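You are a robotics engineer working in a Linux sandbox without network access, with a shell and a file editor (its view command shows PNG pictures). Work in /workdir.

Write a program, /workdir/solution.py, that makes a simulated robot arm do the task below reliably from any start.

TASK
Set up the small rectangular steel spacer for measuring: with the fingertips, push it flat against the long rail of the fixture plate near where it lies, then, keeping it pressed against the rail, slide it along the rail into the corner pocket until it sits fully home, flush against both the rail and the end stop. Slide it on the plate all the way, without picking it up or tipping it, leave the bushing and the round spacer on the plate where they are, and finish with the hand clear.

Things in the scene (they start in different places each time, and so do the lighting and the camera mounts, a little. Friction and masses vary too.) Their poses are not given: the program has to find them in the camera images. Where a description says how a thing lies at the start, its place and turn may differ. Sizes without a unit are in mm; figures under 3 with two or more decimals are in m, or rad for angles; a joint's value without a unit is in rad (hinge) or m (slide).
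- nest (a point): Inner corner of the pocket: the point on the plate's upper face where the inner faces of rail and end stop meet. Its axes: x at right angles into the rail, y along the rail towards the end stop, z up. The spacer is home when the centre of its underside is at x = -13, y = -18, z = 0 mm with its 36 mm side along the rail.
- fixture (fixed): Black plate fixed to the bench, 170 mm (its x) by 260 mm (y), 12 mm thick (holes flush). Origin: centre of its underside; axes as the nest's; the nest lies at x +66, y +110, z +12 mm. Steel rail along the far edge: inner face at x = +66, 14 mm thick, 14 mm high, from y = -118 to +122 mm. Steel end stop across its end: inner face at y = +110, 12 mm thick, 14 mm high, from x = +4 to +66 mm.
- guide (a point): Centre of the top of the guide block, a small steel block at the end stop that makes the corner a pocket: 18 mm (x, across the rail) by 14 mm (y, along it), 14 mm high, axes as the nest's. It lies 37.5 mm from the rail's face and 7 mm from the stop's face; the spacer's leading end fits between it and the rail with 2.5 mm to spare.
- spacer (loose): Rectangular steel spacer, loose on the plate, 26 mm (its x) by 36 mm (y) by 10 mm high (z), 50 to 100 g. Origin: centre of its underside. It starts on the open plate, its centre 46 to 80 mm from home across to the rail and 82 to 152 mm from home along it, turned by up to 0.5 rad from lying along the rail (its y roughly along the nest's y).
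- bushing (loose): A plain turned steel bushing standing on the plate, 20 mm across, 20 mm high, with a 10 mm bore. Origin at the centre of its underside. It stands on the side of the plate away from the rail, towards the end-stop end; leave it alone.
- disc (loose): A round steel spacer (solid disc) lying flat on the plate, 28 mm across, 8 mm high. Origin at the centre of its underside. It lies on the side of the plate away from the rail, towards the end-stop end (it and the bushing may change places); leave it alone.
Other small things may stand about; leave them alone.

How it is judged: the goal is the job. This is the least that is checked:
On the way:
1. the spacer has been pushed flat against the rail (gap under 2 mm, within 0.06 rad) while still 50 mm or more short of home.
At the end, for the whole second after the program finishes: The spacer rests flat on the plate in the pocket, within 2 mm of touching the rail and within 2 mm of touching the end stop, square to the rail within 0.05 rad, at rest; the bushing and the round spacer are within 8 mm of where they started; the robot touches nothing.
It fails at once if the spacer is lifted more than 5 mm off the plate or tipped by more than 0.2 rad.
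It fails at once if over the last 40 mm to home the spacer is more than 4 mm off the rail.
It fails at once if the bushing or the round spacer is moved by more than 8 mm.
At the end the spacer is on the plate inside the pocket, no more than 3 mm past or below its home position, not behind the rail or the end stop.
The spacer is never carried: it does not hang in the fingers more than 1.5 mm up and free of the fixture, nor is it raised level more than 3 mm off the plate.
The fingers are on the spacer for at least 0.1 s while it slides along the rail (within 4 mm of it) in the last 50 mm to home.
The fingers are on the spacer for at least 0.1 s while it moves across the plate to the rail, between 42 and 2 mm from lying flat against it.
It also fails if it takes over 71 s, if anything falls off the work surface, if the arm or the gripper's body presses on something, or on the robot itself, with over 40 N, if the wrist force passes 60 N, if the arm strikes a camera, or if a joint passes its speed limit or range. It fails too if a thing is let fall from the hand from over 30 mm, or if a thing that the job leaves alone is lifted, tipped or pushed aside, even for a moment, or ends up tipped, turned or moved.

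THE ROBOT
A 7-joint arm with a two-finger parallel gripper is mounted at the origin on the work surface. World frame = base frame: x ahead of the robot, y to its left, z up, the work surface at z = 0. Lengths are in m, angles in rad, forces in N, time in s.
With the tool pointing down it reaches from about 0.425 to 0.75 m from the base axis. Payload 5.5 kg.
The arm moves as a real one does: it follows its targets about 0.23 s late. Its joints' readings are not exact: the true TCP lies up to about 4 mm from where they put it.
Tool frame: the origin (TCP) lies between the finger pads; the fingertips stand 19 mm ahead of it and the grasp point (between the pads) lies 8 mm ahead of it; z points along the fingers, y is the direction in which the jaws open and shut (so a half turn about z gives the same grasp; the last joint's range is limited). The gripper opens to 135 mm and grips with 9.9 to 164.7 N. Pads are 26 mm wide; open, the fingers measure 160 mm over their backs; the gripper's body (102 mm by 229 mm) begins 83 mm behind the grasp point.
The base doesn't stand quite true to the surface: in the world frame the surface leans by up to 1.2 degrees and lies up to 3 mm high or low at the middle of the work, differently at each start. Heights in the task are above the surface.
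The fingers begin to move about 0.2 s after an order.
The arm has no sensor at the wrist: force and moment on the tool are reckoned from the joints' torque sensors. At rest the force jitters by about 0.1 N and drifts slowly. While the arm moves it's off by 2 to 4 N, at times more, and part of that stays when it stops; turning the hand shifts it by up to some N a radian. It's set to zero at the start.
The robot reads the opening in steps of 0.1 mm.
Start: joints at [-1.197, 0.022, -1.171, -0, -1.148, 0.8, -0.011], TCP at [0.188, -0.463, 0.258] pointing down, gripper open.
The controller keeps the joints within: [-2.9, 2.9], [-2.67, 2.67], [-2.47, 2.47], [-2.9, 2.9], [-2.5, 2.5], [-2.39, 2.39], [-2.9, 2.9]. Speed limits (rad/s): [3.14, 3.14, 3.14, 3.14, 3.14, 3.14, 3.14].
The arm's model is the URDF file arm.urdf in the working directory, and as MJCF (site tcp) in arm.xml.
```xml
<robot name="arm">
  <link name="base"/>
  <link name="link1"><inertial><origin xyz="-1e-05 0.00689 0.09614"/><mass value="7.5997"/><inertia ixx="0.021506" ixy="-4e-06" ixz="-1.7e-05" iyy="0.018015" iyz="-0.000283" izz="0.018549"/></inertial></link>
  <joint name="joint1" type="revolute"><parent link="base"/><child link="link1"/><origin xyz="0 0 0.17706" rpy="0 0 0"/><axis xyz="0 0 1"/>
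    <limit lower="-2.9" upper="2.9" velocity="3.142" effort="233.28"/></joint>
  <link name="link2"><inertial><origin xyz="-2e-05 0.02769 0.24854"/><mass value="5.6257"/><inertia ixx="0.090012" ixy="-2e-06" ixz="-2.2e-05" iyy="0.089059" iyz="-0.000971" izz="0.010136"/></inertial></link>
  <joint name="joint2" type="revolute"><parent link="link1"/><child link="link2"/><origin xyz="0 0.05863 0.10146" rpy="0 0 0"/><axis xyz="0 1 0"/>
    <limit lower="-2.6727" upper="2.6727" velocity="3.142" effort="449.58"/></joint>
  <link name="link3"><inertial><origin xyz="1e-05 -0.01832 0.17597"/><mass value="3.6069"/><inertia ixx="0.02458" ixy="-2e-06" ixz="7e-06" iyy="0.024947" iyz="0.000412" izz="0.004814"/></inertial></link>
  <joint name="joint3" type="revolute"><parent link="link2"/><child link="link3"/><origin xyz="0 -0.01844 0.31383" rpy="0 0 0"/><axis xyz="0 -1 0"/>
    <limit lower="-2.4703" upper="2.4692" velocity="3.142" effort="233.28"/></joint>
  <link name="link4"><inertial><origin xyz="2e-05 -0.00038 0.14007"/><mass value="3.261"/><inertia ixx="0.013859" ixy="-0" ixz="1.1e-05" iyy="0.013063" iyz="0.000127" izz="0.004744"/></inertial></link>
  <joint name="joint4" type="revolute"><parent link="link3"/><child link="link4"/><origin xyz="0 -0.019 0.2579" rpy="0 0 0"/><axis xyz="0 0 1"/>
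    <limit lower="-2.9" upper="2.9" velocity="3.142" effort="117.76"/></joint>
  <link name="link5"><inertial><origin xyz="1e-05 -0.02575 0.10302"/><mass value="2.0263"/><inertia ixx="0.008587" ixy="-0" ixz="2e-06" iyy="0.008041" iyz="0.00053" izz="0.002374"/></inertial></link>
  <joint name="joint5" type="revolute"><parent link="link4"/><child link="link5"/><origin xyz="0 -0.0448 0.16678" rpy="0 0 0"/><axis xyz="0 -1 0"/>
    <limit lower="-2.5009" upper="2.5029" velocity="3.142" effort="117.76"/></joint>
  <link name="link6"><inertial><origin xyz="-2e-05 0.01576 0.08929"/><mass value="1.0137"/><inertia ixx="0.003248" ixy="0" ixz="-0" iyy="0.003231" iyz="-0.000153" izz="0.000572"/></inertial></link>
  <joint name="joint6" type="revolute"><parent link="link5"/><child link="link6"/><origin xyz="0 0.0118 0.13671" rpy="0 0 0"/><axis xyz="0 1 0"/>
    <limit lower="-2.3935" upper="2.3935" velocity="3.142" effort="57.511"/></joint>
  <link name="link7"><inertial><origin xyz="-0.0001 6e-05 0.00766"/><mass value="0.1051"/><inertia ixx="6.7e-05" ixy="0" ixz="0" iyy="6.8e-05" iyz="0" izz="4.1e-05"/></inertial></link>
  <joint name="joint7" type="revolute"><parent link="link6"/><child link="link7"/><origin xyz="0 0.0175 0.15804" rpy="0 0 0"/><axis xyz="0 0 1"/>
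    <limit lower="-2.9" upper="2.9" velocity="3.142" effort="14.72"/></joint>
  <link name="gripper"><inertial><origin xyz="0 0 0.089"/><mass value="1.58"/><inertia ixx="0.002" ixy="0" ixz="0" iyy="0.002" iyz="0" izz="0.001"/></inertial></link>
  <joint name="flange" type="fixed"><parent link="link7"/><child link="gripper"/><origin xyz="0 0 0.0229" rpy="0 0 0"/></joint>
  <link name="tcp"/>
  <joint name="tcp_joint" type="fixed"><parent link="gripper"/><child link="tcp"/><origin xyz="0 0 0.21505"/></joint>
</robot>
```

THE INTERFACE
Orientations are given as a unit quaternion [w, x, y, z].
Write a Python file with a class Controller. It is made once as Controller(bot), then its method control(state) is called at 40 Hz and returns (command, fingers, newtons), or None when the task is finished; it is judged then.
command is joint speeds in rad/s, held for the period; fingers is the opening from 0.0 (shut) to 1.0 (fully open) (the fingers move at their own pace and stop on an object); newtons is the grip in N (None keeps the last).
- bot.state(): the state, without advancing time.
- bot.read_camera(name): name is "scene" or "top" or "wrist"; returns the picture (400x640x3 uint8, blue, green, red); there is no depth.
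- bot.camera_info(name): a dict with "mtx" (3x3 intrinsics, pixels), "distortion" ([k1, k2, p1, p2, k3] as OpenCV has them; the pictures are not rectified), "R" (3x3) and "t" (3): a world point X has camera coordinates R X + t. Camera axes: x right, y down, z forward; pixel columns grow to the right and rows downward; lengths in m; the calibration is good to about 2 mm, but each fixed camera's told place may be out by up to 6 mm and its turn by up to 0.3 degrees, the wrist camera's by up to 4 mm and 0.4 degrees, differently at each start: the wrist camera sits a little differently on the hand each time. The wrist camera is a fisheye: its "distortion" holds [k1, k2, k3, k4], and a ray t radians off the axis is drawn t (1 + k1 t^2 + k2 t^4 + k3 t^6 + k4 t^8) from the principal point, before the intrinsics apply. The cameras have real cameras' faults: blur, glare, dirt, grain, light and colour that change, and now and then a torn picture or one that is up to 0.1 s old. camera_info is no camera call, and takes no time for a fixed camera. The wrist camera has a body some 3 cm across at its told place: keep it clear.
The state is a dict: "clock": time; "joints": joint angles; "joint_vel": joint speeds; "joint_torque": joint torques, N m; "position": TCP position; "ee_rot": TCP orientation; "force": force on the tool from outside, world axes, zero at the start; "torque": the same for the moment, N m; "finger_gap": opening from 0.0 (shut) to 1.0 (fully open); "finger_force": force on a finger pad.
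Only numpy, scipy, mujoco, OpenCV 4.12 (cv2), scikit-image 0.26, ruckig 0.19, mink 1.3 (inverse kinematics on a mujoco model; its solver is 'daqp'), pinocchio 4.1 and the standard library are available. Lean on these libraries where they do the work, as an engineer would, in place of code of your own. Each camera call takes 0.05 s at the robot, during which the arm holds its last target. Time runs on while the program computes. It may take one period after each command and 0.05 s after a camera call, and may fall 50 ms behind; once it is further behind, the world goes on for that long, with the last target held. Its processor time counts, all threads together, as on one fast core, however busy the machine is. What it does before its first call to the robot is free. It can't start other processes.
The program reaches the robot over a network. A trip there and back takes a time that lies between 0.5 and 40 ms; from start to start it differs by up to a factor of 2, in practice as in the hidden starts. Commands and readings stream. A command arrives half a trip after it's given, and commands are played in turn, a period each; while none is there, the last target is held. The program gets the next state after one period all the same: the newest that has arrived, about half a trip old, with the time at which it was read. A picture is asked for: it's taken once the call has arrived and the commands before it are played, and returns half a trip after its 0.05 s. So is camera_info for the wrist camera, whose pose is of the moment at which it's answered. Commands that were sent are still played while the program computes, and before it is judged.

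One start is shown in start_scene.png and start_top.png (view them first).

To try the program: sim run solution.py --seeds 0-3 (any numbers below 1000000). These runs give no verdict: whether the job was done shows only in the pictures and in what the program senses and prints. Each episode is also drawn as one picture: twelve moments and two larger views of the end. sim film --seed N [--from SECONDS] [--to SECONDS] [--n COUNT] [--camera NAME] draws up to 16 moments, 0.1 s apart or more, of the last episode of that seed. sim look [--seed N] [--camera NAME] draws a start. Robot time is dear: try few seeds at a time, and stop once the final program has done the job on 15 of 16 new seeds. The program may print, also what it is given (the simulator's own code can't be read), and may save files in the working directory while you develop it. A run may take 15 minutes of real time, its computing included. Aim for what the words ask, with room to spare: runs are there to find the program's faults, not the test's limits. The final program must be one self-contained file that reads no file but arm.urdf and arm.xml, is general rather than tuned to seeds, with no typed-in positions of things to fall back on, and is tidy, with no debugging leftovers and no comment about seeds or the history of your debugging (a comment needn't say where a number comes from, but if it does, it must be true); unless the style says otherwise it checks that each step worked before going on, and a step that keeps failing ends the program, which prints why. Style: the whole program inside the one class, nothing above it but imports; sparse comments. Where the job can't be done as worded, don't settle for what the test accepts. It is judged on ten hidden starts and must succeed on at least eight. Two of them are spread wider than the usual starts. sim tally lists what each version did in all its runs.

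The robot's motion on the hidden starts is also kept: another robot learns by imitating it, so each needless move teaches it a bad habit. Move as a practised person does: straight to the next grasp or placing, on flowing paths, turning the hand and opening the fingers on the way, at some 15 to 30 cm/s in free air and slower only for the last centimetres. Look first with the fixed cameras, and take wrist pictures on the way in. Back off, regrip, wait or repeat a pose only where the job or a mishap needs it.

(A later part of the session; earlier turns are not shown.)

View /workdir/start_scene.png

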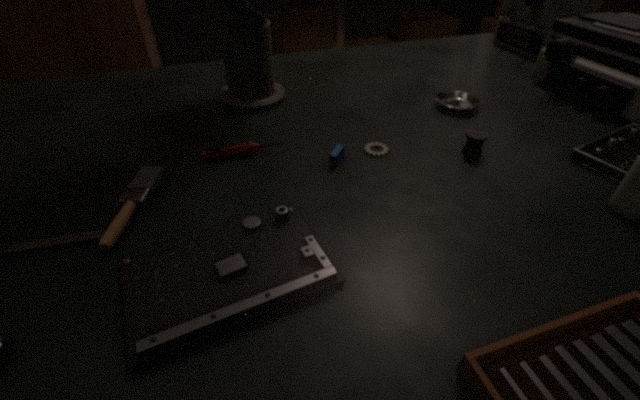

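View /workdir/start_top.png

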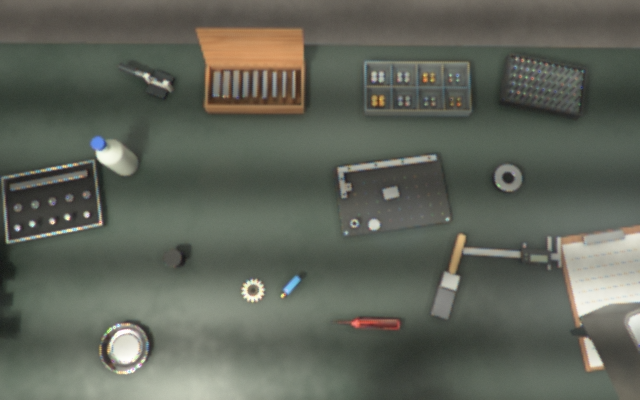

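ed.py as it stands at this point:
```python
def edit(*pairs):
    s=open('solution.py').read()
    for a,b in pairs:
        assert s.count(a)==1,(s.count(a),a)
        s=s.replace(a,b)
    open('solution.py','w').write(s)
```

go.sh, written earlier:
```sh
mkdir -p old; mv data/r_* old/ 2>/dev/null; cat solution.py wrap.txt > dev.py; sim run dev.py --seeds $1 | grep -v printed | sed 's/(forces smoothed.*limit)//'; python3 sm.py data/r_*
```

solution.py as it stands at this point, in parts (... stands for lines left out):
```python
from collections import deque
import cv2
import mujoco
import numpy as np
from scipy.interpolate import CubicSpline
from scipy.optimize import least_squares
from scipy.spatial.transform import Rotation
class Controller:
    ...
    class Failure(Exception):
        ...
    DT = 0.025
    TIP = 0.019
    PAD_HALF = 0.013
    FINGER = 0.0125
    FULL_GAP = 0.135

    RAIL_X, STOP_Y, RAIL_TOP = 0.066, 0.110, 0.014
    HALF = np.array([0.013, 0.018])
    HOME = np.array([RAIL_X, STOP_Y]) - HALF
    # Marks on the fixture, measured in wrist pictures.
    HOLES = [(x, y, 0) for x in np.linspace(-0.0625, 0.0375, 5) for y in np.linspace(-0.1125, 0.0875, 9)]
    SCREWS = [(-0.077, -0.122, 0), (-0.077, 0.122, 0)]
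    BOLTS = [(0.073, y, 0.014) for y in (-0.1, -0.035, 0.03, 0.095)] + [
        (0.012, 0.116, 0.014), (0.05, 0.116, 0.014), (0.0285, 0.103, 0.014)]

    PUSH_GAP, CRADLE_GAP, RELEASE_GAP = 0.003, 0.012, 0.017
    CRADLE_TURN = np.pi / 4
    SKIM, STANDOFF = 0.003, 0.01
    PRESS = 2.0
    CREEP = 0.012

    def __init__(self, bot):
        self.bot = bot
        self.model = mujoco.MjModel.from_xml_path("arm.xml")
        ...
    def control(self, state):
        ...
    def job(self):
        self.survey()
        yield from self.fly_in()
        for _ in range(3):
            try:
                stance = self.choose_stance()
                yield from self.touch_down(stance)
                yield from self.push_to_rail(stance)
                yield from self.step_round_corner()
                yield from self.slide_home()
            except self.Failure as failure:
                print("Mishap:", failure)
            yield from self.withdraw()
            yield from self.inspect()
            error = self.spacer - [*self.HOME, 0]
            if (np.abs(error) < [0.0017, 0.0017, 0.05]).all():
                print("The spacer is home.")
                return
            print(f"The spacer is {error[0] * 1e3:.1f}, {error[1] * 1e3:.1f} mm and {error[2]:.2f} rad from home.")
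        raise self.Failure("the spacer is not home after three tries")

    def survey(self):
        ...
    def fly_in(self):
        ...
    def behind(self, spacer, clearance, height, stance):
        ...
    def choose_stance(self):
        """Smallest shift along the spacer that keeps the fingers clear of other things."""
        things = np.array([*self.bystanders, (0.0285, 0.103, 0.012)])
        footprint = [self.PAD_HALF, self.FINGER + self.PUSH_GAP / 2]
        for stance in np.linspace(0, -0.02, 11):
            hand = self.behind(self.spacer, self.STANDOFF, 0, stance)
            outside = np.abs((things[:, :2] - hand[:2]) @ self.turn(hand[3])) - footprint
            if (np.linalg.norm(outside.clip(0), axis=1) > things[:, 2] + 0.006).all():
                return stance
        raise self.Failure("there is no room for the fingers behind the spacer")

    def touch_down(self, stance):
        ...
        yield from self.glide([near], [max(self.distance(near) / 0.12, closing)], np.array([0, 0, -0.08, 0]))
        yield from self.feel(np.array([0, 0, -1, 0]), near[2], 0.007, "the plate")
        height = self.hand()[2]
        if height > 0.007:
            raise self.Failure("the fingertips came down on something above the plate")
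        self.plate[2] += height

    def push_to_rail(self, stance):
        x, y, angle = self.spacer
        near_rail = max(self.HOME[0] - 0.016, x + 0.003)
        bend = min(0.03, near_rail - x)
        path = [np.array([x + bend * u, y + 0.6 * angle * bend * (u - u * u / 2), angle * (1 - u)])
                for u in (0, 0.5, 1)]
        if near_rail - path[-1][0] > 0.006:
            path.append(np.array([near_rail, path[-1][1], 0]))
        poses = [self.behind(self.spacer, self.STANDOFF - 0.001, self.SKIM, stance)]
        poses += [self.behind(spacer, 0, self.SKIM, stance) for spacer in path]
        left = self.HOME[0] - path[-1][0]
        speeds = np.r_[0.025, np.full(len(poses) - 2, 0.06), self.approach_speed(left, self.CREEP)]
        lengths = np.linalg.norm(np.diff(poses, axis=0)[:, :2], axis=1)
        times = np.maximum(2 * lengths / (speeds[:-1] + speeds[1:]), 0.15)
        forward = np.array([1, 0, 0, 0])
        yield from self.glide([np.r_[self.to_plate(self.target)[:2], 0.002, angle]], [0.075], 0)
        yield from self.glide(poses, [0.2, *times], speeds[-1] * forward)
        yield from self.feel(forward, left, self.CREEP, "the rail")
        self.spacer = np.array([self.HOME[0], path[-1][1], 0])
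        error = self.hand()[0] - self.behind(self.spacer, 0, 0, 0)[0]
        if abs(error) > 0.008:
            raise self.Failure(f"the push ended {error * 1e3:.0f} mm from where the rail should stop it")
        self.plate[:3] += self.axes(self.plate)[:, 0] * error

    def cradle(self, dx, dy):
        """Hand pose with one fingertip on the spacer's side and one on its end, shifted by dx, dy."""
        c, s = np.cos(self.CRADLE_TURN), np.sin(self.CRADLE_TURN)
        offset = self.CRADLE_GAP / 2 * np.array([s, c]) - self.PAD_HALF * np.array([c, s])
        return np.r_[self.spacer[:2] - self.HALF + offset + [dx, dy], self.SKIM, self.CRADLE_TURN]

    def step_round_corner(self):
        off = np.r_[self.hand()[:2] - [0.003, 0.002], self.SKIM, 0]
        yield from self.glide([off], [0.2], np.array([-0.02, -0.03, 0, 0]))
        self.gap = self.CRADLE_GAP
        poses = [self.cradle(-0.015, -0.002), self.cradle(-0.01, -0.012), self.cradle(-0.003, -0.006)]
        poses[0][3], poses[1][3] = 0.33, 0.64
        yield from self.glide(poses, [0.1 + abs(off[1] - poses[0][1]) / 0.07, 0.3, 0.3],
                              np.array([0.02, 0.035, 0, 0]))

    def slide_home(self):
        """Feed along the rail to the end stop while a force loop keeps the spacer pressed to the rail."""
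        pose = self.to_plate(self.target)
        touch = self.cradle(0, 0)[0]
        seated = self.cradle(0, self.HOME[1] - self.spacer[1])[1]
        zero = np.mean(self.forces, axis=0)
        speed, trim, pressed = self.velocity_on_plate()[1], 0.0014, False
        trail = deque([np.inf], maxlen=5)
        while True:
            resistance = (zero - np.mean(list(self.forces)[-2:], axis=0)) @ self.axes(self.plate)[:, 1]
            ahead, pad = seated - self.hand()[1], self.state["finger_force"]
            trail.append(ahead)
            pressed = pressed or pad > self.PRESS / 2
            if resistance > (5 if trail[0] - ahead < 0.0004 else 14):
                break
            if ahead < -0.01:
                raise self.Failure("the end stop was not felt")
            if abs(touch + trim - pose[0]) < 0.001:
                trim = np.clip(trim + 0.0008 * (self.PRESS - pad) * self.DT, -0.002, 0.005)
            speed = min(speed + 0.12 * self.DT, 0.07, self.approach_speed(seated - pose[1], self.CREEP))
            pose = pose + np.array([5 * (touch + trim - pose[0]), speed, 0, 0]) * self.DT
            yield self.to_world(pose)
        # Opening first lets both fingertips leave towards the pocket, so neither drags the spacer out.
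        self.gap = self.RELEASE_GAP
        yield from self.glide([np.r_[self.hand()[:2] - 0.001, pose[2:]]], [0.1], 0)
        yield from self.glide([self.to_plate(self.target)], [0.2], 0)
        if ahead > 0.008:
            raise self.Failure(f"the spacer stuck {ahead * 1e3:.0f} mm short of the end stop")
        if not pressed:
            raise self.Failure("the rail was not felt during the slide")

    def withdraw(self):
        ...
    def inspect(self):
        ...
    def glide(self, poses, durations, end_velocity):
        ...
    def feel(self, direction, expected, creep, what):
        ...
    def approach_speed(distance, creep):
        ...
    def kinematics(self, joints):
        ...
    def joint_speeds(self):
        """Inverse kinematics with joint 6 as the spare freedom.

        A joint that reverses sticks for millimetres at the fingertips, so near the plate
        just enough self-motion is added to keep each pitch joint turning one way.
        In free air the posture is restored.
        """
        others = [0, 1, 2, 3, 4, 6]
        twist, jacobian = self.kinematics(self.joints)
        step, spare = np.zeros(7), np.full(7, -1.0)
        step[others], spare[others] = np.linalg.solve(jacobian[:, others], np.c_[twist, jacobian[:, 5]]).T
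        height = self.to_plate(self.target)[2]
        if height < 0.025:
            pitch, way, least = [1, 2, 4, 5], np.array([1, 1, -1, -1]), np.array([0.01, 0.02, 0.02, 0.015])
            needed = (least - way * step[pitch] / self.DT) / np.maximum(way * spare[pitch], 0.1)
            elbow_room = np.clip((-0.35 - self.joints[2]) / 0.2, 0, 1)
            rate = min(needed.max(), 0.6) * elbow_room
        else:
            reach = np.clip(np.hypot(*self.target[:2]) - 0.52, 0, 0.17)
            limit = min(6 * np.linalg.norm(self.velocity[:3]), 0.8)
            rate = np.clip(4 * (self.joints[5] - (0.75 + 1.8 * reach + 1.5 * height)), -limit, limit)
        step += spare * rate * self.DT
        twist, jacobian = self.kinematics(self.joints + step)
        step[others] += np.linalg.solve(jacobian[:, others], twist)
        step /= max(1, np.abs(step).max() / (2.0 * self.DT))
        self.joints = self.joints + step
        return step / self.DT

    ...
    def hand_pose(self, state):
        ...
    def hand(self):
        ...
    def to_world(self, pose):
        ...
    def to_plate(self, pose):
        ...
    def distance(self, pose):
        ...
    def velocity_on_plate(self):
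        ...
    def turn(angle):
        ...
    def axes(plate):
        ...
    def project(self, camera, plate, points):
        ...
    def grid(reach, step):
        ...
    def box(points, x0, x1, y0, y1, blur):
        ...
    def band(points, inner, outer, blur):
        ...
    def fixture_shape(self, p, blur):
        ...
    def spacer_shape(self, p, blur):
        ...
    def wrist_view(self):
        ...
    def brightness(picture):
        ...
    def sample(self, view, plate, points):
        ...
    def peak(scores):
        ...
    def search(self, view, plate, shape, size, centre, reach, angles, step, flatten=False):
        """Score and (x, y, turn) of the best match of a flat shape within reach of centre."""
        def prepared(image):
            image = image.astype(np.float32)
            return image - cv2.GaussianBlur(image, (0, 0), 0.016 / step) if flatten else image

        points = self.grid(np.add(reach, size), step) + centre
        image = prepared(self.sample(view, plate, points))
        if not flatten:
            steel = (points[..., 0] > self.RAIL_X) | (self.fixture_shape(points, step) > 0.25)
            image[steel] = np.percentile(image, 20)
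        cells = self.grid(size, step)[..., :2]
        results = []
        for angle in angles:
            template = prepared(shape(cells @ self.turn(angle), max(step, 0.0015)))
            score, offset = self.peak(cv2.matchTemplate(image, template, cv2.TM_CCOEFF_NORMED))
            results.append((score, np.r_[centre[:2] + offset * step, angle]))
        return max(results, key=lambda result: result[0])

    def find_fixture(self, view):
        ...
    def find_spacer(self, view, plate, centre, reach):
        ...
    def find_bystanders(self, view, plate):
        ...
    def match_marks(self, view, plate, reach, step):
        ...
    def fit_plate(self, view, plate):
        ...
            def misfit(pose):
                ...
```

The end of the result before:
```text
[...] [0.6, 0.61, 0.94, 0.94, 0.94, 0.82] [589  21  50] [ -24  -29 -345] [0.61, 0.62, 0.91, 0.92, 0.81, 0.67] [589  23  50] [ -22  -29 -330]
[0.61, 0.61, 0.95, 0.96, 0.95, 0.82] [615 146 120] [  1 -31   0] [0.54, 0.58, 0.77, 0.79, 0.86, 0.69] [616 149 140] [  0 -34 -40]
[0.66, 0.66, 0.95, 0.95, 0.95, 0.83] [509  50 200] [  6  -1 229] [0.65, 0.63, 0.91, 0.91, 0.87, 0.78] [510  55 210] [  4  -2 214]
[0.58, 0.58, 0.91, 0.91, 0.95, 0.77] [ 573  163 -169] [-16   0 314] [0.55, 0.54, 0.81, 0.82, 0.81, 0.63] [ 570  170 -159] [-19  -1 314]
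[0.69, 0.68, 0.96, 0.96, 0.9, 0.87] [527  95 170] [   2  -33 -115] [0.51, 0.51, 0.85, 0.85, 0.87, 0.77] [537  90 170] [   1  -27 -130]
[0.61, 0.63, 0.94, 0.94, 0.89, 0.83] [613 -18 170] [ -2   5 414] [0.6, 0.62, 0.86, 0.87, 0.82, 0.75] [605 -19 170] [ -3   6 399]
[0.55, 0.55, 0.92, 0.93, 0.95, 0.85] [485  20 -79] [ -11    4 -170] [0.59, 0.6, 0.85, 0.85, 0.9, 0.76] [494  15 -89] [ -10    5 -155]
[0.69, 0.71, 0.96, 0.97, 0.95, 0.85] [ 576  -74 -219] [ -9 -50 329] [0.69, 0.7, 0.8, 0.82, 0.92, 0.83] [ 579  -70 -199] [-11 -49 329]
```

```bash
cd /workdir; python3 - <<'E'
from ed import edit
s=open('solution.py').read()
cut=lambda a,b:s[s.index(a):s.index(b)]
edit((cut('    def push_to_rail','        error = self.hand()[0]'),'''    def push_to_rail(self, stance):
        """Push with the flat of both fingertips, steering the spacer square on the way."""
        x, y, angle = self.spacer
        run = self.HOME[0] - 0.016 - x
        poses = [self.behind(self.spacer, self.STANDOFF - 0.001, self.SKIM, stance)]
        if run > 0.006:
            bend = run if run < 0.04 else 0.032
            path = [[x + bend * u, y + 0.6 * angle * bend * (u - u * u / 2), angle * (1 - u)] for u in (0, 0.5, 1)]
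            y = path[-1][1]
            if run > bend:
                path.append([x + run, y, 0])
            poses += [self.behind(np.array(spacer), 0, self.SKIM, stance) for spacer in path]
        else:
            poses.append(self.behind(np.array([x, y, 0]), self.STANDOFF - 0.002, self.SKIM, stance))
        self.spacer = np.array([self.HOME[0], y, 0])
        flush = self.behind(self.spacer, 0, 0, 0)[0]
        left = flush - poses[-1][0]
        speeds = np.r_[0.025, np.full(len(poses) - 2, 0.06), self.approach_speed(left, self.CREEP)]
        legs = np.diff(poses, axis=0)
        times = np.maximum(2 * np.hypot(*legs[:, :2].T) / (speeds[:-1] + speeds[1:]), np.abs(legs[:, 3]) / 0.8)
        forward = np.array([1, 0, 0, 0])
        yield from self.glide([np.r_[self.to_plate(self.target)[:2], 0.002, angle]], [0.075], 0)
        yield from self.glide(poses, [0.2, *times], speeds[-1] * forward)
        yield from self.feel(forward, left, self.CREEP, "the rail")
'''),
("self.hand()[0] - self.behind(self.spacer, 0, 0, 0)[0]","self.hand()[0] - flush"),
("if ahead < -0.01:","if pose[1] > seated + 0.015:"),
("felt > 6","felt > 8"),
("""            try:
                stance = self.choose_stance()
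""","""            stance = self.choose_stance()
            try:
"""),
("(0.0285, 0.103, 0.012)","self.GUIDE"),
("    # Marks on","    GUIDE = (0.0285, 0.103, 0.01)\n    # Marks on"),
("""            elbow_room = np.clip((-0.35 - self.joints[2]) / 0.2, 0, 1)
            rate = min(needed.max(), 0.6) * elbow_room
""","""            room = min(-0.35 - self.joints[2], self.joints[4] + 2.2)
            rate = min(needed.max(), 0.6) * np.clip(room / 0.2, 0, 1)
"""),
("""        poses[0][3], poses[1][3] = 0.33, 0.64
        yield from self.glide(poses, [0.1 + abs(off[1] - poses[0][1]) / 0.07, 0.3, 0.3],""","""        poses[0][3], poses[1][3] = 0.33, 0.64
        yield from self.glide(poses, [0.4, 0.3, 0.3],"""),
)
E
python3 kin.py; sh go.sh 30-37 | grep -v drawn
```

View /workdir/e.png

```text
0.42 -0.22 -0.45 T13.5 q3max -1.17 q5 -1.35..-0.67 q6 0.21..1.07 q7 1.01 vmax 1.31 The spacer is home.
0.42 -0.22 -0.45 T12.3 q3max -1.17 q5 -1.23..-0.65 q6 0.32..1.09 q7 0.85 vmax 1.31 The spacer is home.
0.42 -0.22 0.45 T13.6 q3max -1.16 q5 -2.21..-0.63 q6 -0.68..1.07 q7 1.80 vmax 1.47 The spacer is home.
0.42 -0.22 0.45 T12.1 q3max -1.17 q5 -1.63..-0.67 q6 -0.06..1.08 q7 1.69 vmax 1.26 The spacer is home.
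0.42 0.22 -0.45 T15.4 q3max -1.17 q5 -1.55..-0.74 q6 0.06..1.11 q7 0.91 vmax 1.30 The spacer is home.
0.42 0.22 -0.45 T14.1 q3max -1.17 q5 -1.53..-0.64 q6 0.07..1.12 q7 1.64 vmax 1.27 The spacer is home.
0.42 0.22 0.45 T15.2 q3max -1.17 q5 -1.32..-0.68 q6 0.24..1.11 q7 0.95 vmax 1.31 The spacer is home.
0.42 0.22 0.45 T13.9 q3max -1.17 q5 -1.24..-0.65 q6 0.31..1.12 q7 0.79 vmax 1.31 The spacer is home.
0.55 -0.22 -0.45 T13.9 q3max -0.98 q5 -1.28..-0.61 q6 0.36..1.08 q7 0.88 vmax 1.30 The spacer is home.
0.55 -0.22 -0.45 T12.7 q3max -1.06 q5 -1.16..-0.50 q6 0.45..1.16 q7 0.78 vmax 1.29 The spacer is home.
0.55 -0.22 0.45 T14.1 q3max -0.77 q5 -2.04..-0.42 q6 -0.34..1.23 q7 1.68 vmax 1.30 The spacer is home.
0.55 -0.22 0.45 T12.6 q3max -1.07 q5 -1.54..-0.56 q6 0.09..1.11 q7 1.60 vmax 1.25 The spacer is home.
0.55 0.22 -0.45 T15.6 q3max -0.63 q5 -1.57..-0.64 q6 0.19..1.12 q7 0.82 vmax 1.30 The spacer is home.
0.55 0.22 -0.45 T14.3 q3max -0.73 q5 -1.45..-0.44 q6 0.27..1.22 q7 1.53 vmax 1.26 The spacer is home.
0.55 0.22 0.45 T15.5 q3max -0.98 q5 -1.33..-0.58 q6 0.31..1.12 q7 1.01 vmax 1.30 The spacer is home.
0.55 0.22 0.45 T14.2 q3max -1.09 q5 -1.15..-0.51 q6 0.45..1.15 q7 0.88 vmax 1.29 The spacer is home.
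0.68 -0.22 -0.45 T14.4 q3max -0.36 q5 -1.16..-0.39 q6 0.65..1.26 q7 0.79 vmax 1.30 The spacer is home.
0.68 -0.22 -0.45 T13.2 q3max -0.42 q5 -1.15..-0.35 q6 0.69..1.36 q7 0.84 vmax 1.27 The spacer is home.
0.68 -0.22 0.45 T14.7 q3max 1.07 q5 -1.54..-0.40 q6 0.80..1.37 q7 1.61 vmax 2.00 The spacer is home.
0.68 -0.22 0.45 T13.0 q3max -0.51 q5 -1.44..-0.35 q6 0.35..1.32 q7 1.54 vmax 1.24 The spacer is home.
0.68 0.22 -0.45 T16.6 q3max 0.09 q5 -1.58..-0.46 q6 0.48..1.20 q7 0.75 vmax 2.00 Mishap: the end stop was not felt
The spacer is home.
0.68 0.22 -0.45 T15.3 q3max 0.09 q5 -1.72..-0.39 q6 0.58..1.38 q7 1.46 vmax 2.00 Mishap: the end stop was not felt
The spacer is home.
0.68 0.22 0.45 T15.8 q3max -0.42 q5 -1.23..-0.35 q6 0.58..1.32 q7 1.04 vmax 1.30 The spacer is home.
0.68 0.22 0.45 T14.4 q3max -0.56 q5 -1.15..-0.34 q6 0.67..1.36 q7 0.94 vmax 1.27 The spacer is home.
seed 30: ran (15.23 s, 0.23 s of it while the program computed)
  peaks : {'wrist_N': 10.79, 'joint_speed': 0.37}
    top [577.4  26.8  12.    0.    0.   70. ]
      spacer [  -0.9    0.4 -400. ]
    fit 3.29 [579.7  28.6   8.1  -7.9 -10.4  56.6]
      spacer [  -0.6    0.5 -385. ]
    fit 3.77 [580.1  28.6   9.1  -8.6  -2.5  55.1]
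    6.07 push_to_rail [579.9  28.6  11.1] [ -33.4   14.2    0.  -385. ]
    8.32 step_round_corner [580.   28.6  11.1] [27.  -3.9  3.5 -0.1]
    12.32 withdraw [580.   28.6  11.1] [ 37.4  70.3   3.8 784.1]
    fit 13.82 [580.3  29.5   9.8 -13.2  -9.3  54.8]
      spacer [ 53.3  91.5 -15. ]
    The spacer is home.
seed 31: ran (15.18 s, 0.2 s of it while the program computed)
  peaks : {'wrist_N': 10.49, 'joint_speed': 0.37}
    top [ 567.3 -104.9   12.     0.     0.   -20. ]
      spacer [  -4.8  -57.6 -315. ]
    fit 2.58 [555.2 -98.6  13.   16.3 -24.  -20.9]
      spacer [  -3.7  -57.3 -330. ]
    fit 3.03 [555.4 -99.2  13.2  16.6 -25.1 -21.8]
    5.57 push_to_rail [555.3 -98.9  13.4] [ -37.2  -45.7    0.  -330. ]
    7.89 step_round_corner [556.4 -98.9  13.5] [ 27.  -60.6   3.6   0.8]
    12.27 withdraw [556.4 -98.9  13.5] [ 36.5  64.3   3.7 784.6]
    fit 13.77 [ 550.7 -102.7   12.8   16.5  -13.7  -21.5]
      spacer [ 52.8  91.8 -15. ]
    The spacer is home.
seed 32: ran (16.02 s, 0.19 s of it while the program computed)
  peaks : {'wrist_N': 9.59, 'joint_speed': 0.37}
    top [ 599.9  112.5   12.     0.     0.  -110. ]
      spacer [ -3.8   7.8 155. ]
    fit 3.62 [ 592.5  101.7    8.4    1.5   -4.  -112.4]
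      spacer [ -3.6   8.3 170. ]
    fit 4.08 [ 595.3  101.8   15.     3.6   -5.8 -113.4]
    6.78 push_to_rail [593.9 101.7  13.8] [-38.5   2.4  -0.  169.9]
    9.23 step_round_corner [596.5 101.4  13.8] [27.  10.   3.5 -0.1]
    13.11 withdraw [596.5 101.4  13.8] [ 36.9  71.6   3.7 784.6]
    fit 14.61 [ 595.7  101.9   15.7    2.6   -3.  -113.8]
      spacer [ 52.6  92.  -15. ]
    The spacer is home.
seed 33: ran (15.6 s, 0.22 s of it while the program computed)
  peaks : {'wrist_N': 10.66, 'joint_speed': 0.38}
    top [ 505.8   68.3   12.     0.     0.  -180. ]
      spacer [  6.  -21.5 170. ]
    fit 3.13 [ 497.8   70.5    8.2   -4.8   13.6 -189.9]
      spacer [  6.  -22.2 170. ]
    fit 3.61 [ 498.2   70.4    9.3   -5.9   17.3 -190.6]
    5.96 push_to_rail [498.   70.4  10.8] [-28.9 -28.1   0.  170. ]
    8.48 step_round_corner [503.   69.5  10.8] [ 27.  -20.6   3.5  -0.1]
    12.68 withdraw [503.   69.5  10.8] [ 36.7  70.2   3.7 784.4]
    fit 14.18 [ 498.3   67.    10.1   -7.3   20.5 -191.3]
      spacer [52.8 92.  -0. ]
    The spacer is home.
seed 34: ran (15.17 s, 0.19 s of it while the program computed)
  peaks : {'wrist_N': 11.34, 'joint_speed': 0.38}
    top [ 448.9  -55.    12.     0.     0.  -180. ]
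      spacer [ -14.3  -31.4 -155. ]
    fit 2.50 [ 449.4  -49.4    9.3    8.5    0.7 -178.2]
      spacer [ -14.9  -31.4 -170. ]
    fit 2.96 [ 449.6  -49.7    8.9    7.     4.6 -179.2]
    5.59 push_to_rail [449.5 -49.6   9. ] [ -49.7  -25.2   -0.  -170. ]
    7.94 step_round_corner [447.8 -49.2   9. ] [ 27.  -33.1   3.4  -0.2]
    12.27 withdraw [447.8 -49.2   9. ] [ 37.5  69.5   3.8 784.4]
    fit 13.77 [ 448.3  -48.9    9.1   19.2   10.  -177.5]
      spacer [53.3 91.5 -0. ]
    The spacer is home.
seed 35: ran (14.61 s, 0.2 s of it while the program computed)
  peaks : {'wrist_N': 9.85, 'joint_speed': 0.37}
    top [ 590.9  -43.4   12.     0.     0.  -180. ]
      spacer [ -7.  -21.8 155. ]
    fit 2.92 [ 588.1  -42.4    7.3   11.2    0.9 -175.6]
      spacer [ -6.8 -20.8 130. ]
    fit 3.39 [ 588.2  -42.5    8.5    7.1    4.8 -176.5]
    5.44 push_to_rail [588.2 -42.4  12. ] [-42.2 -25.5   0.  130. ]
    7.64 step_round_corner [586.7 -42.2  12. ] [ 27.  -18.1   3.6   1.5]
    11.69 withdraw [586.7 -42.2  12. ] [ 37.7  68.5   3.8 784.3]
    fit 13.19 [ 587.4  -41.7    9.2    8.7    6.2 -177.3]
      spacer [ 52.7  91.6 -30. ]
    The spacer is home.
seed 36: ran (14.53 s, 0.2 s of it while the program computed)
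  peaks : {'wrist_N': 13.07, 'joint_speed': 0.38}
    top [469.5 -14.6  12.    0.    0.  200. ]
      spacer [  2.5 -25.7 385. ]
    fit 2.65 [464.   -8.6  11.6   0.6  14.1 189. ]
      spacer [  3.2 -25.6 400. ]
    fit 3.11 [464.4  -8.7  10.4   0.8  14.5 188.6]
    5.32 push_to_rail [464.2  -8.6  14. ] [-29.5 -39.7   0.  400.1]
    7.59 step_round_corner [465.9  -8.3  13.9] [ 27.  -21.6   3.5  -0. ]
    11.62 withdraw [465.9  -8.3  13.9] [ 36.9  67.3   3.6 784.5]
    fit 13.12 [ 4.635e+02 -1.130e+01  1.170e+01  3.000e-01  1.930e+01  1.887e+02]
      spacer [ 53.2  91.8 -15. ]
    The spacer is home.
seed 37: ran (15.42 s, 0.21 s of it while the program computed)
  peaks : {'wrist_N': 8.99, 'joint_speed': 0.37}
    top [640.8 -32.1  12.    0.    0.  130. ]
      spacer [ -16.2  -27.8 -445. ]
    fit 3.10 [632.9 -30.1   7.9  -6.8   6.5 120. ]
      spacer [ -15.8  -28.5 -430. ]
    fit 3.58 [633.4 -30.5   8.   -6.6   8.4 120.1]
    5.67 push_to_rail [633.2 -30.3  11.3] [ -48.2  -13.4    0.  -429.7]
    8.20 step_round_corner [634.  -30.2  11.3] [ 27.  -32.7   3.6   0.1]
    12.50 withdraw [634.  -30.2  11.3] [ 37.2  68.9   3.9 784.3]
    fit 14.00 [633.5 -31.    8.5 -13.2  16.3 119.1]
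      spacer [ 52.9  92.  -15. ]
    The spacer is home.
8 run
r_449_-55              T13.8 dz -0.3 dx 1.8 z 3.2..3.6 | rail y -33 | ffturn 0.0 | press from y -39 (ymin -67) ff 2.5..2.6 x 36.2..36.3 | stop y 69.4 ffmax 5.0 | withdraw xmax 37.5 | q3 -1.18 q6 0.25
r_469_-15              T13.1 dz  2.4 dx 1.8 z 3.3..3.6 | rail y -22 | ffturn 0.0 | press from y -27 (ymin -54) ff 2.4..2.9 x 36.0..36.1 | stop y 67.4 ffmax 6.3 | withdraw xmax 37.0 | q3 -1.18 q6 0.21
r_506_68               T14.2 dz  1.5 dx 5.1 z 3.3..3.7 | rail y -21 | ffturn 0.0 | press from y -28 (ymin -54) ff 2.7..3.0 x 35.8..36.1 | stop y 70.1 ffmax 5.4 | withdraw xmax 36.7 | q3 -1.18 q6 0.26
r_567_-105             T13.8 dz  0.2 dx 1.1 z 3.2..3.6 | rail y -61 | ffturn 0.0 | press from y -66 (ymin -92) ff 2.5..2.7 x 35.4..35.7 | stop y 64.3 ffmax 4.8 | withdraw xmax 36.5 | q3 -1.08 q6 0.22
r_577_27               T13.8 dz  2.0 dx 0.1 z 3.3..3.7 | rail y  -4 | ffturn 0.0 | press from y  -8 (ymin -38) ff 2.5..2.7 x 36.2..36.3 | stop y 70.3 ffmax 5.0 | withdraw xmax 37.4 | q3 -1.10 q6 0.40
r_591_-43              T13.2 dz  3.5 dx 1.5 z 3.4..3.7 | rail y -18 | ffturn 0.0 | press from y -25 (ymin -53) ff 2.4..2.7 x 36.4..36.6 | stop y 68.5 ffmax 4.3 | withdraw xmax 37.7 | q3 -1.04 q6 0.41
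r_600_113              T14.6 dz -1.2 dx 2.6 z 3.4..3.7 | rail y  10 | ffturn 0.0 | press from y   2 (ymin -24) ff 2.2..2.9 x 36.0..36.2 | stop y 71.5 ffmax 4.5 | withdraw xmax 36.9 | q3 -0.85 q6 0.37
r_641_-32              T14.0 dz  3.3 dx 0.8 z 3.2..3.7 | rail y -33 | ffturn 0.0 | press from y -36 (ymin -64) ff 2.5..2.7 x 36.0..36.2 | stop y 68.9 ffmax 3.9 | withdraw xmax 37.2 | q3 -0.86 q6 0.39
```

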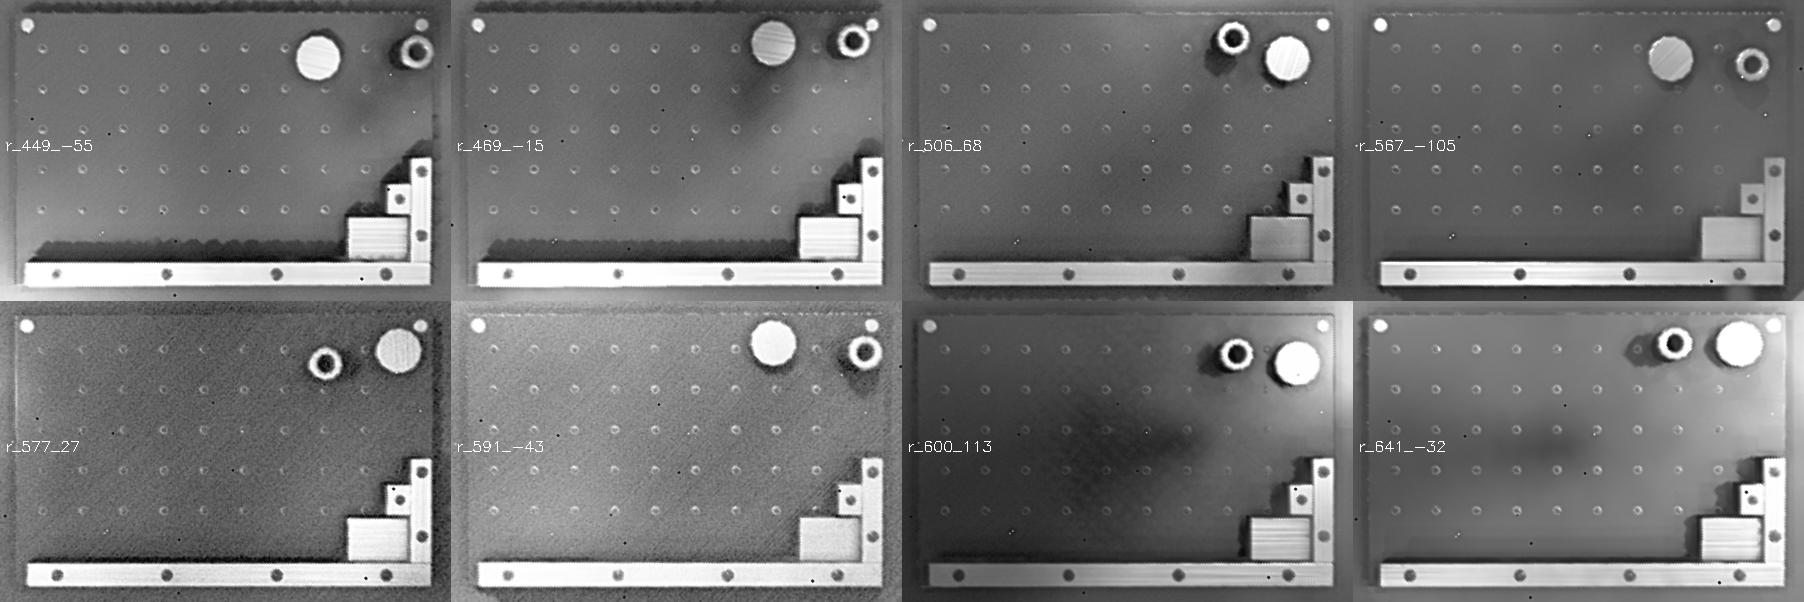

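```bash
cd /workdir; cp data/r_* keep/; python3 - <<'E'
from ed import edit
edit(("        step += spare * rate * self.DT\n","        straight_elbow = max(self.joints[2] + 0.4, 0)\n        step += spare * (rate - 6 * straight_elbow) * self.DT\n"),
("SKIM, STANDOFF = 0.003,","SKIM, STANDOFF = 0.0035,"),
("            pose = pose + np.array([5 * (touch + trim - pose[0]), speed, 0, 0]) * self.DT\n","            # Sinking a little on the way keeps the spacer down on the plate.\n            pose = pose + np.array([5 * (touch + trim - pose[0]), speed, -0.006 * speed, 0]) * self.DT\n"),
("max(step, 0.0015)","max(step, 0.0025)"),
("[0.0017, 0.0017, 0.05]","[0.0015, 0.0015, 0.05]"))
E
python3 kin.py | tail -8
cat > tb.py <<'E'
import pickle,glob,numpy as np,sys
from solution import Controller
c=Controller.__new__(Controller)
for fn in sys.argv[1:]:
    L,V,T=pickle.load(open(fn,'rb')); V=[v for v in V if v[2] is not None]
    a=np.array(c.find_bystanders(V[0][0],V[0][2])); b=np.array(c.find_bystanders(V[-1][0],V[-1][2])); p=c.find_fixture(T); t=np.array(c.find_bystanders(T,p))
    print(fn,((c.find_spacer(V[-1][0],V[-1][2],(.005,0),(.056,.1))-[*c.HOME,0])*1e3).round(1),'moved',(np.linalg.norm(a-b,axis=1)*1e3).round(1) if a.shape==b.shape else (a,b),'top-vs-wrist',(np.linalg.norm(t-b,axis=1)*1e3).round(1) if t.shape==b.shape else (t,b))
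E
python3 tb.py keep/r_*
cat solution.py wrap.txt - > fault.py <<'E'
_D = Controller
class Controller(_D):
    n = 0
    def slide_home(s):
        s.n += 1
        if s.n == 1:
            yield from s.glide([s.to_plate(s.target)], [.1], 0)
            raise s.Failure('injected before the slide')
        home = s.HOME
        if s.n == 2:
            g = _D.slide_home(s)
            for t in g:
                yield t
                if s.to_plate(t)[1] > .058:
                    s.gap = s.RELEASE_GAP
                    yield from s.glide([s.to_plate(s.target)], [.3], 0)
                    raise s.Failure('injected short of home')
        yield from _D.slide_home(s)
E
rm data/r_*; sim run fault.py --seeds 28-28;  sim run fault.py --seeds 37-37
```

```text
0.68 -0.22 -0.45 T14.4 q3max -0.38 q5 -1.15..-0.39 q6 0.66..1.26 q7 0.79 vmax 1.30 The spacer is home.
0.68 -0.22 -0.45 T13.2 q3max -0.42 q5 -1.15..-0.35 q6 0.69..1.36 q7 0.84 vmax 1.27 The spacer is home.
0.68 -0.22 0.45 T14.7 q3max -0.34 q5 -1.56..-0.40 q6 0.28..1.37 q7 1.61 vmax 1.30 The spacer is home.
0.68 -0.22 0.45 T13.0 q3max -0.51 q5 -1.44..-0.35 q6 0.35..1.32 q7 1.54 vmax 1.24 The spacer is home.
0.68 0.22 -0.45 T15.8 q3max -0.34 q5 -1.31..-0.46 q6 0.48..1.20 q7 0.75 vmax 1.30 The spacer is home.
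0.68 0.22 -0.45 T14.6 q3max -0.34 q5 -1.20..-0.39 q6 0.59..1.38 q7 1.46 vmax 1.25 The spacer is home.
0.68 0.22 0.45 T15.8 q3max -0.42 q5 -1.23..-0.35 q6 0.57..1.32 q7 1.04 vmax 1.30 The spacer is home.
0.68 0.22 0.45 T14.4 q3max -0.56 q5 -1.15..-0.34 q6 0.67..1.36 q7 0.94 vmax 1.27 The spacer is home.
keep/r_449_-55.pkl [  0.4  -0.4 -15. ] moved [0.2 0.5] top-vs-wrist [1.  0.7]
keep/r_462_-157.pkl [ -0.4  -0.3 -15. ] moved [0.5 0.6] top-vs-wrist [0.8 1.2]
keep/r_469_-15.pkl [ 0.3 -0.  -0. ] moved [0.2 0.1] top-vs-wrist [0.5 1.5]
keep/r_486_137.pkl [ 0.3 -0.3 -0. ] moved [0.4 0.6] top-vs-wrist [0.8 0.9]
keep/r_506_68.pkl [ -0.1   0.1 -15. ] moved [0.2 0.2] top-vs-wrist [1.4 1.3]
keep/r_507_172.pkl [ -0.   -0.2 -15. ] moved [1.6 1.5] top-vs-wrist [1.2 1.3]
keep/r_562_-127.pkl [  0.4  -0.3 -15. ] moved [0.4 0.8] top-vs-wrist [2.1 1.8]
keep/r_567_-105.pkl [ -0.2  -0.2 -15. ] moved [0.3 0.2] top-vs-wrist [1.1 1.7]
keep/r_577_27.pkl [ 0.3 -0.5 -0. ] moved [0.5 0.6] top-vs-wrist [1.2 0.9]
keep/r_591_-43.pkl [ -0.2  -0.4 -30. ] moved [0.2 0.3] top-vs-wrist [0.5 0.9]
keep/r_600_113.pkl [-0.5  0.1 15. ] moved [0.4 0.2] top-vs-wrist [1.6 1.1]
keep/r_605_-14.pkl [ 0.   0.4 15. ] moved (array([[-0.06674841,  0.06133191,  0.014     ],
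       [-0.05371066,  0.10087574,  0.01      ]]), array([[-0.06665682,  0.06156464,  0.014     ]])) top-vs-wrist (array([[-0.06662573,  0.06100759,  0.014     ],
       [-0.05352467,  0.10115712,  0.01      ]]), array([[-0.06665682,  0.06156464,  0.014     ]]))
keep/r_636_-113.pkl [  0.3   0.  -15. ] moved [0.2 0.7] top-vs-wrist [0.6 1.3]
keep/r_636_-77.pkl [  0.4  -0.2 -15. ] moved [0.5 0.1] top-vs-wrist [0.5 0.9]
keep/r_641_-32.pkl [ -0.    0.1 -15. ] moved [0.4 0.2] top-vs-wrist [1.1 1.3]
keep/r_649_-102.pkl [ 0.  -0.3 15. ] moved [0.6 0.8] top-vs-wrist [0.7 0.8]
seed 28: ran (30.04 s, 0.2 s of it while the program computed)
  peaks (forces smoothed over 0.04 s; joint_speed as a share of its limit): {'wrist_N': 16.28, 'joint_speed': 0.45}
  printed:
    top [ 506.8  171.6   12.     0.     0.  -280. ]
      spacer [-25.5 -38.7 455. ]
    fit 3.42 [ 501.2  164.9   11.9    8.9   -4.7 -279.9]
      spacer [-25.4 -37.1 445. ]
    fit 3.88 [ 501.4  164.7   11.9    6.1   -2.6 -281.9]
    6.12 push_to_rail [501.3 164.8  14.1] [-57.5 -52.3   0.  444.9]
    9.07 step_round_corner [505.  163.8  14.1] [ 27.  -32.5   4.    0.1]
    Mishap: injected before the slide
    10.38 withdraw [505.  163.8  14.1] [ 30.3 -64.6   4.1 734.9]
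    fit 11.88 [ 502.5  163.    12.7    3.4    2.9 -281. ]
      spacer [ 52.9 -34.9  -0. ]
    The spacer is -0.1, -126.9 mm and -0.00 rad from home.
    14.25 push_to_rail [502.5 163.   14.8] [ 17.3 -34.6   0.    0.1]
    15.55 step_round_corner [504.5 162.4  14.8] [ 27.  -34.6   4.   -0.1]
    Mishap: injected short of home
    18.95 withdraw [504.5 162.4  14.8] [ 37.7  59.    3.4 786.3]
    fit 20.45 [ 5.023e+02  1.619e+02  1.330e+01  5.400e+00 -4.000e-01 -2.810e+02]
      spacer [ 52.9  87.  -15. ]
    The spacer is -0.1, -5.0 mm and -0.02 rad from home.
    22.85 push_to_rail [502.3 161.9  15. ] [ 16.9  72.    0.  -15. ]
    24.18 step_round_corner [504.7 161.3  15. ] [27.  71.5  4.1 -0.1]
    27.10 withdraw [504.7 161.3  15. ] [ 36.1  73.8   3.7 786.2]
    fit 28.60 [ 502.4  161.8   13.2    4.7   -1.1 -281.5]
      spacer [ 52.9  91.8 -15. ]
    The spacer is home.
seed 28 drawn, picture: /workdir/pics/film_43_28.png
1 run
seed 37: ran (28.35 s, 0.21 s of it while the program computed)
  peaks (forces smoothed over 0.04 s; joint_speed as a share of its limit): {'wrist_N': 18.16, 'joint_speed': 0.43}
  printed:
    top [640.8 -32.1  12.    0.    0.  130. ]
      spacer [ -16.2  -27.9 -430. ]
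    fit 3.09 [633.  -30.2   7.9  -8.    7.3 120.1]
      spacer [ -15.9  -28.5 -430. ]
    fit 3.55 [633.5 -30.5   7.9  -7.3   7.9 119.8]
    5.62 push_to_rail [633.3 -30.3  11.3] [ -48.3  -13.4    0.  -429.8]
    8.12 step_round_corner [634.  -30.2  11.3] [ 27.  -32.7   4.1   0.1]
    Mishap: injected before the slide
    9.43 withdraw [634.  -30.2  11.3] [ 30.4 -63.8   4.2 734.9]
    fit 10.93 [633.9 -30.6   9.5 -12.8  18.8 120.1]
      spacer [ 53.  -34.4  -0. ]
    The spacer is 0.0, -126.4 mm and -0.00 rad from home.
    13.25 push_to_rail [633.9 -30.6  11.9] [ 17.5 -34.4   0.    0.1]
    14.43 step_round_corner [634.  -30.6  11.9] [ 27.  -34.6   4.1   0.6]
    Mishap: injected short of home
    17.80 withdraw [634.  -30.6  11.9] [ 37.4  57.6   3.4 786.1]
    fit 19.30 [633.5 -31.    8.5 -13.   17.5 119. ]
      spacer [52.8 82.6 -0. ]
    The spacer is -0.2, -9.4 mm and -0.00 rad from home.
    21.55 push_to_rail [633.5 -31.   11.3] [17.2 72.9  0.   0.1]
    22.70 step_round_corner [633.7 -31.   11.3] [27.  73.   4.1  0.3]
    25.40 withdraw [633.7 -31.   11.3] [ 36.7  70.5   4.  782.8]
    fit 26.90 [633.3 -31.1   8.6 -14.9  12.8 118.8]
      spacer [53.1 92.  -0. ]
    The spacer is home.
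seed 37 drawn, picture: /workdir/pics/film_44_37.png
1 run
```

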